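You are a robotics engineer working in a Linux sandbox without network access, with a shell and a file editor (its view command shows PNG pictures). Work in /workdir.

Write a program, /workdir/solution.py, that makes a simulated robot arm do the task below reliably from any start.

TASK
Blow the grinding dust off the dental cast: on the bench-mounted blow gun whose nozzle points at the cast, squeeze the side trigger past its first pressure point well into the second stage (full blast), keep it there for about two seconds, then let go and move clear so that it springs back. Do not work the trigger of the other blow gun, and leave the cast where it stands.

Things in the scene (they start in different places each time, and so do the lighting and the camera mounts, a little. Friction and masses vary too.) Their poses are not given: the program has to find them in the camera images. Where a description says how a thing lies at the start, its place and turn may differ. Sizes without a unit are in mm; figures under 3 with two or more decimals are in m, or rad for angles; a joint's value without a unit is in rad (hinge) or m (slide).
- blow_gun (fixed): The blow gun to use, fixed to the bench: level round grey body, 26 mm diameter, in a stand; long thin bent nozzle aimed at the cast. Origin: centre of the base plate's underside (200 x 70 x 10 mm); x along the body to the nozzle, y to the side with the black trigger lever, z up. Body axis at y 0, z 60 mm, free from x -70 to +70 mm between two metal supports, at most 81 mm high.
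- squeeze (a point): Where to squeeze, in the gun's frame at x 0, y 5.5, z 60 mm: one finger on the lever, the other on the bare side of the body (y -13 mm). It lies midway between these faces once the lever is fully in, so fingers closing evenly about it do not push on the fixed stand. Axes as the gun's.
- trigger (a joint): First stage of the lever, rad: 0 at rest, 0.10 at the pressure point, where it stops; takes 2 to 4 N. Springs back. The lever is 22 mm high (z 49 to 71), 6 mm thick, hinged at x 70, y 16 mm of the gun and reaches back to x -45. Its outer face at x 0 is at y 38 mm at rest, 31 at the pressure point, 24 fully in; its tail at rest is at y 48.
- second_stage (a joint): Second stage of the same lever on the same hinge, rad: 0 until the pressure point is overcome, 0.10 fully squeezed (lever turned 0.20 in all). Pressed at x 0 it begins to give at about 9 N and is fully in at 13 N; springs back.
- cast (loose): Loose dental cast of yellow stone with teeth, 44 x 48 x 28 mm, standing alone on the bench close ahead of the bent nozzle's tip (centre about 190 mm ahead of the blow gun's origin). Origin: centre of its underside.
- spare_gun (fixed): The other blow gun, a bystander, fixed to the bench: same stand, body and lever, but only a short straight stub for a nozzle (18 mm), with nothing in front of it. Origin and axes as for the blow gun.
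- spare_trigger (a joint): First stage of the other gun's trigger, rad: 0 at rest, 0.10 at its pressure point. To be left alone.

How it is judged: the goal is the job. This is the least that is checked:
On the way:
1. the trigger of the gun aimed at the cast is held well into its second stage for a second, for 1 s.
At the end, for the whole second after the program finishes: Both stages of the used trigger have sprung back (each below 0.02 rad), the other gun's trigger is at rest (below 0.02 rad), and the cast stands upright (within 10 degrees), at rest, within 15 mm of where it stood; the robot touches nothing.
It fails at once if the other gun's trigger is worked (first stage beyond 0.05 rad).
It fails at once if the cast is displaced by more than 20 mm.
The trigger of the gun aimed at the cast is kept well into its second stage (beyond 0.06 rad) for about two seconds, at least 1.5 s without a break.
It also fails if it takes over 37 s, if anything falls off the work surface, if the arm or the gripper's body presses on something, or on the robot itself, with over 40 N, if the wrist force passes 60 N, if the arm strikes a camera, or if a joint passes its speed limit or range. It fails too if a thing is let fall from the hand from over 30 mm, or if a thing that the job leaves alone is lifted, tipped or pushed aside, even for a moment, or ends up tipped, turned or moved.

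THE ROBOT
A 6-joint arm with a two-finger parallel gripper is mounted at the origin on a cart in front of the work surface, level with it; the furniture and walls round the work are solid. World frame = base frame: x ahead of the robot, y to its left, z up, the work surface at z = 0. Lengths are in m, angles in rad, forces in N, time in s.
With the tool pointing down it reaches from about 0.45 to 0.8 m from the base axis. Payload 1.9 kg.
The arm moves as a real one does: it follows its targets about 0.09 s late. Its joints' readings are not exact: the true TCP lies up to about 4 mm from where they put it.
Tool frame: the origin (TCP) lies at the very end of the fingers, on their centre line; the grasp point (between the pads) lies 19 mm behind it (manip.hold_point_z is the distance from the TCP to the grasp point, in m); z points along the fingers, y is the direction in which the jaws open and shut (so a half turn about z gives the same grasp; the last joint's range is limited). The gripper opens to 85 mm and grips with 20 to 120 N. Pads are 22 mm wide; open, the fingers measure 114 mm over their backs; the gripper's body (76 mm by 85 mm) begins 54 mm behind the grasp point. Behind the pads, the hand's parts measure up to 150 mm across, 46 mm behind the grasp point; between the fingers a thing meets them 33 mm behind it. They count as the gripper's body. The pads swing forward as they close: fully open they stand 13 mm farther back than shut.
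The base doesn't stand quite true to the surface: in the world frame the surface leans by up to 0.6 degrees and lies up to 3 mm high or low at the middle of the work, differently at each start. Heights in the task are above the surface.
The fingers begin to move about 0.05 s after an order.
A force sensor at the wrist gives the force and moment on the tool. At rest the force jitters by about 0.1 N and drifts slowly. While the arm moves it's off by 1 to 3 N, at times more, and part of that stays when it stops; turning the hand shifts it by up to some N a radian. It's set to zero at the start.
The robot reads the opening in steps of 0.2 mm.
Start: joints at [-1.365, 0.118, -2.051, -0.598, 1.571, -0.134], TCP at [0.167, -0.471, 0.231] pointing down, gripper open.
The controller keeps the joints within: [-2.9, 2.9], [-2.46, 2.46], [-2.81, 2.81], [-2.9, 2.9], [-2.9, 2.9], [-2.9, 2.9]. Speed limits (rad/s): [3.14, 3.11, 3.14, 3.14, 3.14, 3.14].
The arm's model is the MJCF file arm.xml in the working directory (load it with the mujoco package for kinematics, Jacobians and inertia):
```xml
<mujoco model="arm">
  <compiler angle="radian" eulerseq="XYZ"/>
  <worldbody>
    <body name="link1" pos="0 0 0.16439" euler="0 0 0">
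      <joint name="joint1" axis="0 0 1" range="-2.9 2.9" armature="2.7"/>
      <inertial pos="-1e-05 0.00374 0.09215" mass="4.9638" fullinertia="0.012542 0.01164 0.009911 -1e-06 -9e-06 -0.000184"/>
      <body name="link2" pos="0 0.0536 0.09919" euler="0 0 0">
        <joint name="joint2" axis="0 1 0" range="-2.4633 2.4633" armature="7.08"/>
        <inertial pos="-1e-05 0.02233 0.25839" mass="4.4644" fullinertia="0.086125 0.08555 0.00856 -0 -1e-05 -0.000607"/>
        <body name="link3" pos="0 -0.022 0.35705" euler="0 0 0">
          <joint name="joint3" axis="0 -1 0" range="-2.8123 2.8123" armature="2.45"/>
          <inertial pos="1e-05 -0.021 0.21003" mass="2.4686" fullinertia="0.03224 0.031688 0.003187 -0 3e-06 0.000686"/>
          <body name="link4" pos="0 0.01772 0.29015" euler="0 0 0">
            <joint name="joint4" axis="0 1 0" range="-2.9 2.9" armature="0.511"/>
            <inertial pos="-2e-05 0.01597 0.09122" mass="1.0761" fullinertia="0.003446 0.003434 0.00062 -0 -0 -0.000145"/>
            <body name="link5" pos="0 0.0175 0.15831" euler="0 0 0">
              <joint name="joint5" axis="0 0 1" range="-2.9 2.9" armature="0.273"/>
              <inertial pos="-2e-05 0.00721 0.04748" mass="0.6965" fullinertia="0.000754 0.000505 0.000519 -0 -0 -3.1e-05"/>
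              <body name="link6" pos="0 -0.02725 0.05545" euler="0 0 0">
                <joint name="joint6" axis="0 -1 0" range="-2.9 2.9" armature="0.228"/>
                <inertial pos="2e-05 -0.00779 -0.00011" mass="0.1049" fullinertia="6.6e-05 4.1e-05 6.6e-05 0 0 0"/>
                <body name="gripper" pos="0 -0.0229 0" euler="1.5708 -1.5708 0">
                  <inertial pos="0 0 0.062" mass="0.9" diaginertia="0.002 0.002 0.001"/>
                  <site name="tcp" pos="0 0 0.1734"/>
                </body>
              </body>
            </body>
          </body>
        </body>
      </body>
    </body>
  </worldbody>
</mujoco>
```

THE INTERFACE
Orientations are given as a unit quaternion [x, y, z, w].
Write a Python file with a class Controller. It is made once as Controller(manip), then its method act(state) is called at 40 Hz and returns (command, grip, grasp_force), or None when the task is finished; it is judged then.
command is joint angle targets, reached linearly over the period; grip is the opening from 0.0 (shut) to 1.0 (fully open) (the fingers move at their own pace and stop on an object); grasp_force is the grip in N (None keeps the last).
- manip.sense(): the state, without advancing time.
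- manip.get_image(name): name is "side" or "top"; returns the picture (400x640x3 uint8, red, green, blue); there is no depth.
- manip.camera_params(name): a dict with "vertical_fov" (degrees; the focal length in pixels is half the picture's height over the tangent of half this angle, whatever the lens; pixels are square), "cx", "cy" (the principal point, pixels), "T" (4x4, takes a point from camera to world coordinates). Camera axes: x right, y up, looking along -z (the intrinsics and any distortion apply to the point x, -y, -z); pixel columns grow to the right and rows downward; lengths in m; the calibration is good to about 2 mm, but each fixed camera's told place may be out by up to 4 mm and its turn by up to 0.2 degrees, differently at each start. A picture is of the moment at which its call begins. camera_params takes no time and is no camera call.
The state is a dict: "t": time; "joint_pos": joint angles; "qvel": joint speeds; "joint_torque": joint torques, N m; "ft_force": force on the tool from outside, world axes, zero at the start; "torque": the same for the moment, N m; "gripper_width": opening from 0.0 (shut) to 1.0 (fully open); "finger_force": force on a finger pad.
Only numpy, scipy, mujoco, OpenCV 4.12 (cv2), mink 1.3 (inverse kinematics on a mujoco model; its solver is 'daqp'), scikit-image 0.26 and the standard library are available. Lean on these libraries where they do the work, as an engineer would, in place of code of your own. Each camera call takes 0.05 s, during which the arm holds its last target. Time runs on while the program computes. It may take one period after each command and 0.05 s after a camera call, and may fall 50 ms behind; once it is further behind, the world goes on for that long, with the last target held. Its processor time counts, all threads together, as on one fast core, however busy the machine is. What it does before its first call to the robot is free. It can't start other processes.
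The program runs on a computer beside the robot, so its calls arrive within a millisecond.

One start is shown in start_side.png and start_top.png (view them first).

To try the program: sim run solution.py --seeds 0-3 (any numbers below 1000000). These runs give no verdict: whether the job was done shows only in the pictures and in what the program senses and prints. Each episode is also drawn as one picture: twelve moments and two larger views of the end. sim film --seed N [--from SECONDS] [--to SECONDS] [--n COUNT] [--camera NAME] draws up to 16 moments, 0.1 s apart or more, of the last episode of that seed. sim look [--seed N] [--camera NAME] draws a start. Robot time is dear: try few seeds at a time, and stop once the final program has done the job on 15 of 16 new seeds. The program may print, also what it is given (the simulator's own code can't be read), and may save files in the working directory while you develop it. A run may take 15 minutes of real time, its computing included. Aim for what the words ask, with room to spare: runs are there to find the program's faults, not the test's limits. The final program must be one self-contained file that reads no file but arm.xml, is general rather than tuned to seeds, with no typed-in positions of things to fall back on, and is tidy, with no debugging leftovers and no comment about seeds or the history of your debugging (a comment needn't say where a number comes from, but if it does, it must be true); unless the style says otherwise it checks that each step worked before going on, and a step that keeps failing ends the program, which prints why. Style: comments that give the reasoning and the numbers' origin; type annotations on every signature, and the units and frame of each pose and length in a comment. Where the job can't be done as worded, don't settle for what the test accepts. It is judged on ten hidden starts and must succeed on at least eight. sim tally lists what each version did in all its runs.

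View /workdir/start_side.png

View /workdir/start_top.png

```bash
cd /workdir; ls -la; cat arm.xml | head -5; sim --help; sim run --help; sim look --help; nproc
```

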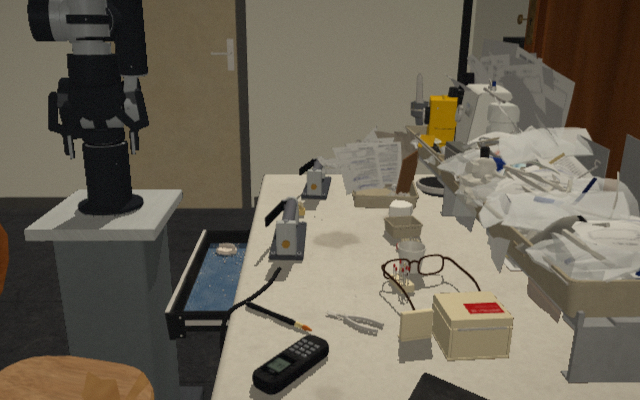

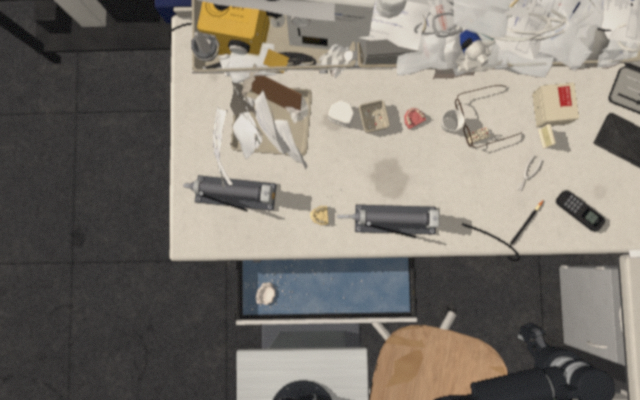

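```text
total 776
drwxr-xr-x  3 agent agent   4096 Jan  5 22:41 .
drwxr-xr-x 23 root  root    4096 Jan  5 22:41 ..
-rw-r--r--  1 agent agent   2075 Jan  1  1970 arm.xml
drwxr-xr-x  2 agent agent   4096 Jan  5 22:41 pics
-rw-r--r--  1 agent agent 399767 Jan  1  1970 start_side.png
-rw-r--r--  1 agent agent 374025 Jan  1  1970 start_top.png
<mujoco model="arm">
  <compiler angle="radian" eulerseq="XYZ"/>
  <worldbody>
    <body name="link1" pos="0 0 0.16439" euler="0 0 0">
      <joint name="joint1" axis="0 0 1" range="-2.9 2.9" armature="2.7"/>
usage: sim [-h] {run,look,film,tally} ...

positional arguments:
  {run,look,film,tally}

options:
  -h, --help            show this help message and exit
usage: sim run [-h] [--seeds SEEDS] [--film] program

positional arguments:
  program

options:
  -h, --help     show this help message and exit
  --seeds SEEDS
  --film
usage: sim look [-h] [--seed SEED] [--camera CAMERA]

options:
  -h, --help       show this help message and exit
  --seed SEED
  --camera CAMERA
4
```

```bash
cd /workdir; for s in 1 2 3 4 5 6 7 8; do sim look --seed $s --camera top; done; sim look --seed 1 --camera side; ls pics; sim tally
```

```text
picture: /workdir/pics/look_1.png
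picture: /workdir/pics/look_2.png
picture: /workdir/pics/look_3.png
picture: /workdir/pics/look_4.png
picture: /workdir/pics/look_5.png
picture: /workdir/pics/look_6.png
picture: /workdir/pics/look_7.png
picture: /workdir/pics/look_8.png
picture: /workdir/pics/look_9.png
look_1.png
look_2.png
look_3.png
look_4.png
look_5.png
look_6.png
look_7.png
look_8.png
look_9.png
no runs yet
```

```bash
cd /workdir; python -c "
import cv2,numpy as np
im=[cv2.imread(f'pics/look_{i}.png') for i in range(1,9)]
print(im[0].shape)
cv2.imwrite('m.png',np.vstack([np.hstack(im[i:i+2]) for i in range(0,8,2)]))"
```

View /workdir/m.png

```text
(400, 640, 3)
```

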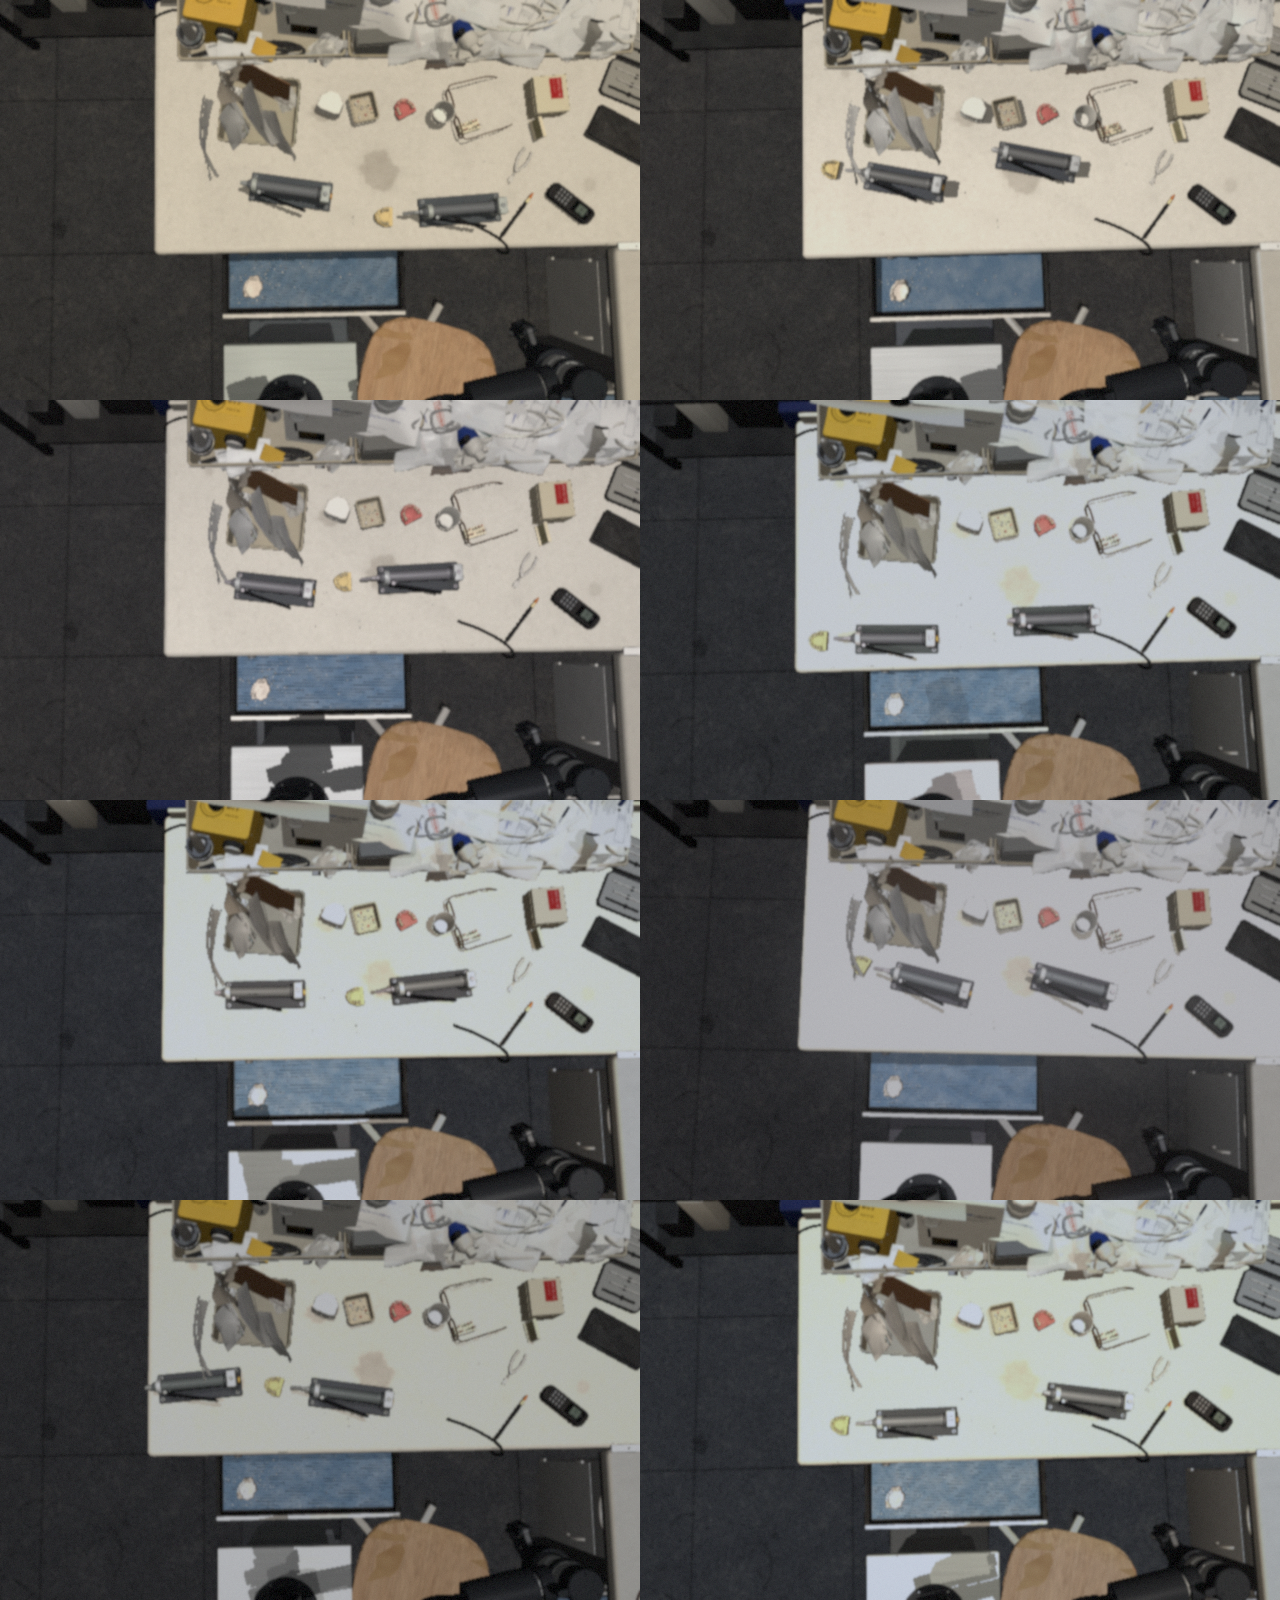

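```bash
cd /workdir; mkdir -p data; cat > grab.py <<'E'
import numpy as np, pickle, glob
class Controller:
    def __init__(s, m): s.m=m
    def act(s, st):
        m=s.m
        d={n:([m.get_image(n) for _ in range(3)],m.camera_params(n)) for n in ('top','side')}
        k='%.5f'%d['top'][1]['T'][0][3]
        pickle.dump(d,open(f'/workdir/data/{k}.pkl','wb'))
        print('KEY',k); print(d['top'][1],d['side'][1],st,m.hold_point_z)
        return None
E
sim run grab.py --seeds 0-11 > grab.log; head -40 grab.log; grep KEY grab.log; ls data
```

```text
seed 0: ran (1.6 s)
  peaks (forces smoothed over 0.04 s; joint_speed as a share of its limit): {'wrist_N': 0.03, 'joint_speed': 0.0}
  printed:
    KEY 0.37886
    {'vertical_fov': 39.23705111005909, 'cx': 317.55878671677164, 'cy': 199.09386810091564, 'T': array([[ 0.00408296,  0.99423601, -0.10713584,  0.3788614 ],
           [-0.99998535,  0.00367861, -0.00397156, -0.05460546],
           [-0.00355455,  0.10715049,  0.99423646,  1.37571917],
           [ 0.        ,  0.        ,  0.        ,  1.        ]])} {'vertical_fov': 40.96764341624849, 'cx': 309.6529010706485, 'cy': 193.0086098858711, 'T': array([[ 0.99913161,  0.030221  , -0.02868321,  0.46548046],
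           [-0.03600885,  0.27996338, -0.95933512, -1.32932082],
           [-0.02096182,  0.95953489,  0.28080848,  0.4402556 ],
           [ 0.        ,  0.        ,  0.        ,  1.        ]])} {'t': 0.0, 'joint_pos': array([-1.36500984,  0.11819466, -2.05135859, -0.59755562,  1.57079965,
           -0.13403049]), 'qvel': array([ 1.69836094e-04, -2.98247088e-04, -2.30356751e-04, -2.72147545e-05,
           -4.07223446e-04,  4.72154525e-05]), 'joint_torque': array([-3.02329609e-02, -2.50497954e+01,  1.83501967e+01, -4.40875943e+00,
           -2.13223175e-03,  7.22630763e-03]), 'ft_force': array([0., 0., 0.]), 'torque': array([-5.37591137e-05, -7.56407904e-04,  4.57559008e-04]), 'finger_force': 0.0, 'gripper_width': 1.0006908665105385} 0.0187
seed 1: ran (1.6 s)
  peaks (forces smoothed over 0.04 s; joint_speed as a share of its limit): {'wrist_N': 0.03, 'joint_speed': 0.0}
  printed:
    KEY 0.39222
    {'vertical_fov': 39.23705111005909, 'cx': 317.55878671677164, 'cy': 199.09386810091564, 'T': array([[-0.01927372,  0.99704514, -0.07436073,  0.39222107],
           [-0.99978943, -0.01869591,  0.00845864, -0.05764348],
           [ 0.00704341,  0.0745081 ,  0.99719553,  1.37093582],
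           [ 0.        ,  0.        ,  0.        ,  1.        ]])} {'vertical_fov': 40.96764341624849, 'cx': 309.6529010706485, 'cy': 193.0086098858711, 'T': array([[ 0.99963583,  0.02379535, -0.01272733,  0.48680971],
           [-0.01963328,  0.31775064, -0.94797103, -1.32139438],
           [-0.01851318,  0.94787569,  0.3181021 ,  0.46832902],
           [ 0.        ,  0.        ,  0.        ,  1.        ]])} {'t': 0.0, 'joint_pos': array([-1.36500355,  0.1182105 , -2.05137774, -0.5975701 ,  1.57080152,
           -0.13399289]), 'qvel': array([-1.33842668e-04,  4.07184828e-05, -1.66212651e-05, -5.02709957e-04,
            6.91145819e-04,  2.20795748e-04]), 'joint_torque': array([ 1.67766976e-01, -2.52011381e+01,  1.83185331e+01, -4.40204630e+00,
            2.59021039e-02,  1.67966240e-02]), 'ft_force': array([0., 0., 0.]), 'torque': array([0.0087672 , 0.00584446, 0.00330358]), 'finger_force': 0.0, 'gripper_width': 1.0006908665105385} 0.0187
seed 2: ran (1.6 s)
  peaks (forces smoothed over 0.04 s; joint_speed as a share of its limit): {'wrist_N': 0.02, 'joint_speed': 0.0}
  printed:
    KEY 0.36293
    {'vertical_fov': 39.23705111005909, 'cx': 317.55878671677164, 'cy': 199.09386810091564, 'T': array([[-0.02898975,  0.99407088, -0.10479832,  0.36293482],
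           [-0.99950373, -0.03012047, -0.00922264, -0.07464962],
           [-0.01232453,  0.10447894,  0.99445073,  1.39579518],
           [ 0.        ,  0.        ,  0.        ,  1.        ]])} {'vertical_fov': 40.96764341624849, 'cx': 309.6529010706485, 'cy': 193.0086098858711, 'T': array([[ 0.99947362,  0.02284994, -0.02302948,  0.48665255],
           [-0.02849287,  0.27884395, -0.95991365, -1.33110929],
           [-0.01551234,  0.96006455,  0.27934823,  0.4528791 ],
           [ 0.        ,  0.        ,  0.        ,  1.        ]])} {'t': 0.0, 'joint_pos': array([-1.36497488,  0.11820767, -2.05137707, -0.59755655,  1.5707886 ,
           -0.13398146]), 'qvel': array([-0.0001439 , -0.00025749,  0.00024016, -0.00072234,  0.00038152,
    KEY 0.37886
    KEY 0.39222
    KEY 0.36293
    KEY 0.36707
    KEY 0.39070
    KEY 0.35670
    KEY 0.37507
    KEY 0.37629
    KEY 0.36019
    KEY 0.36214
    KEY 0.37843
    KEY 0.35314
0.35314.pkl
0.35670.pkl
0.36019.pkl
0.36214.pkl
0.36293.pkl
0.36707.pkl
0.37507.pkl
0.37629.pkl
0.37843.pkl
0.37886.pkl
0.39070.pkl
0.39222.pkl
```

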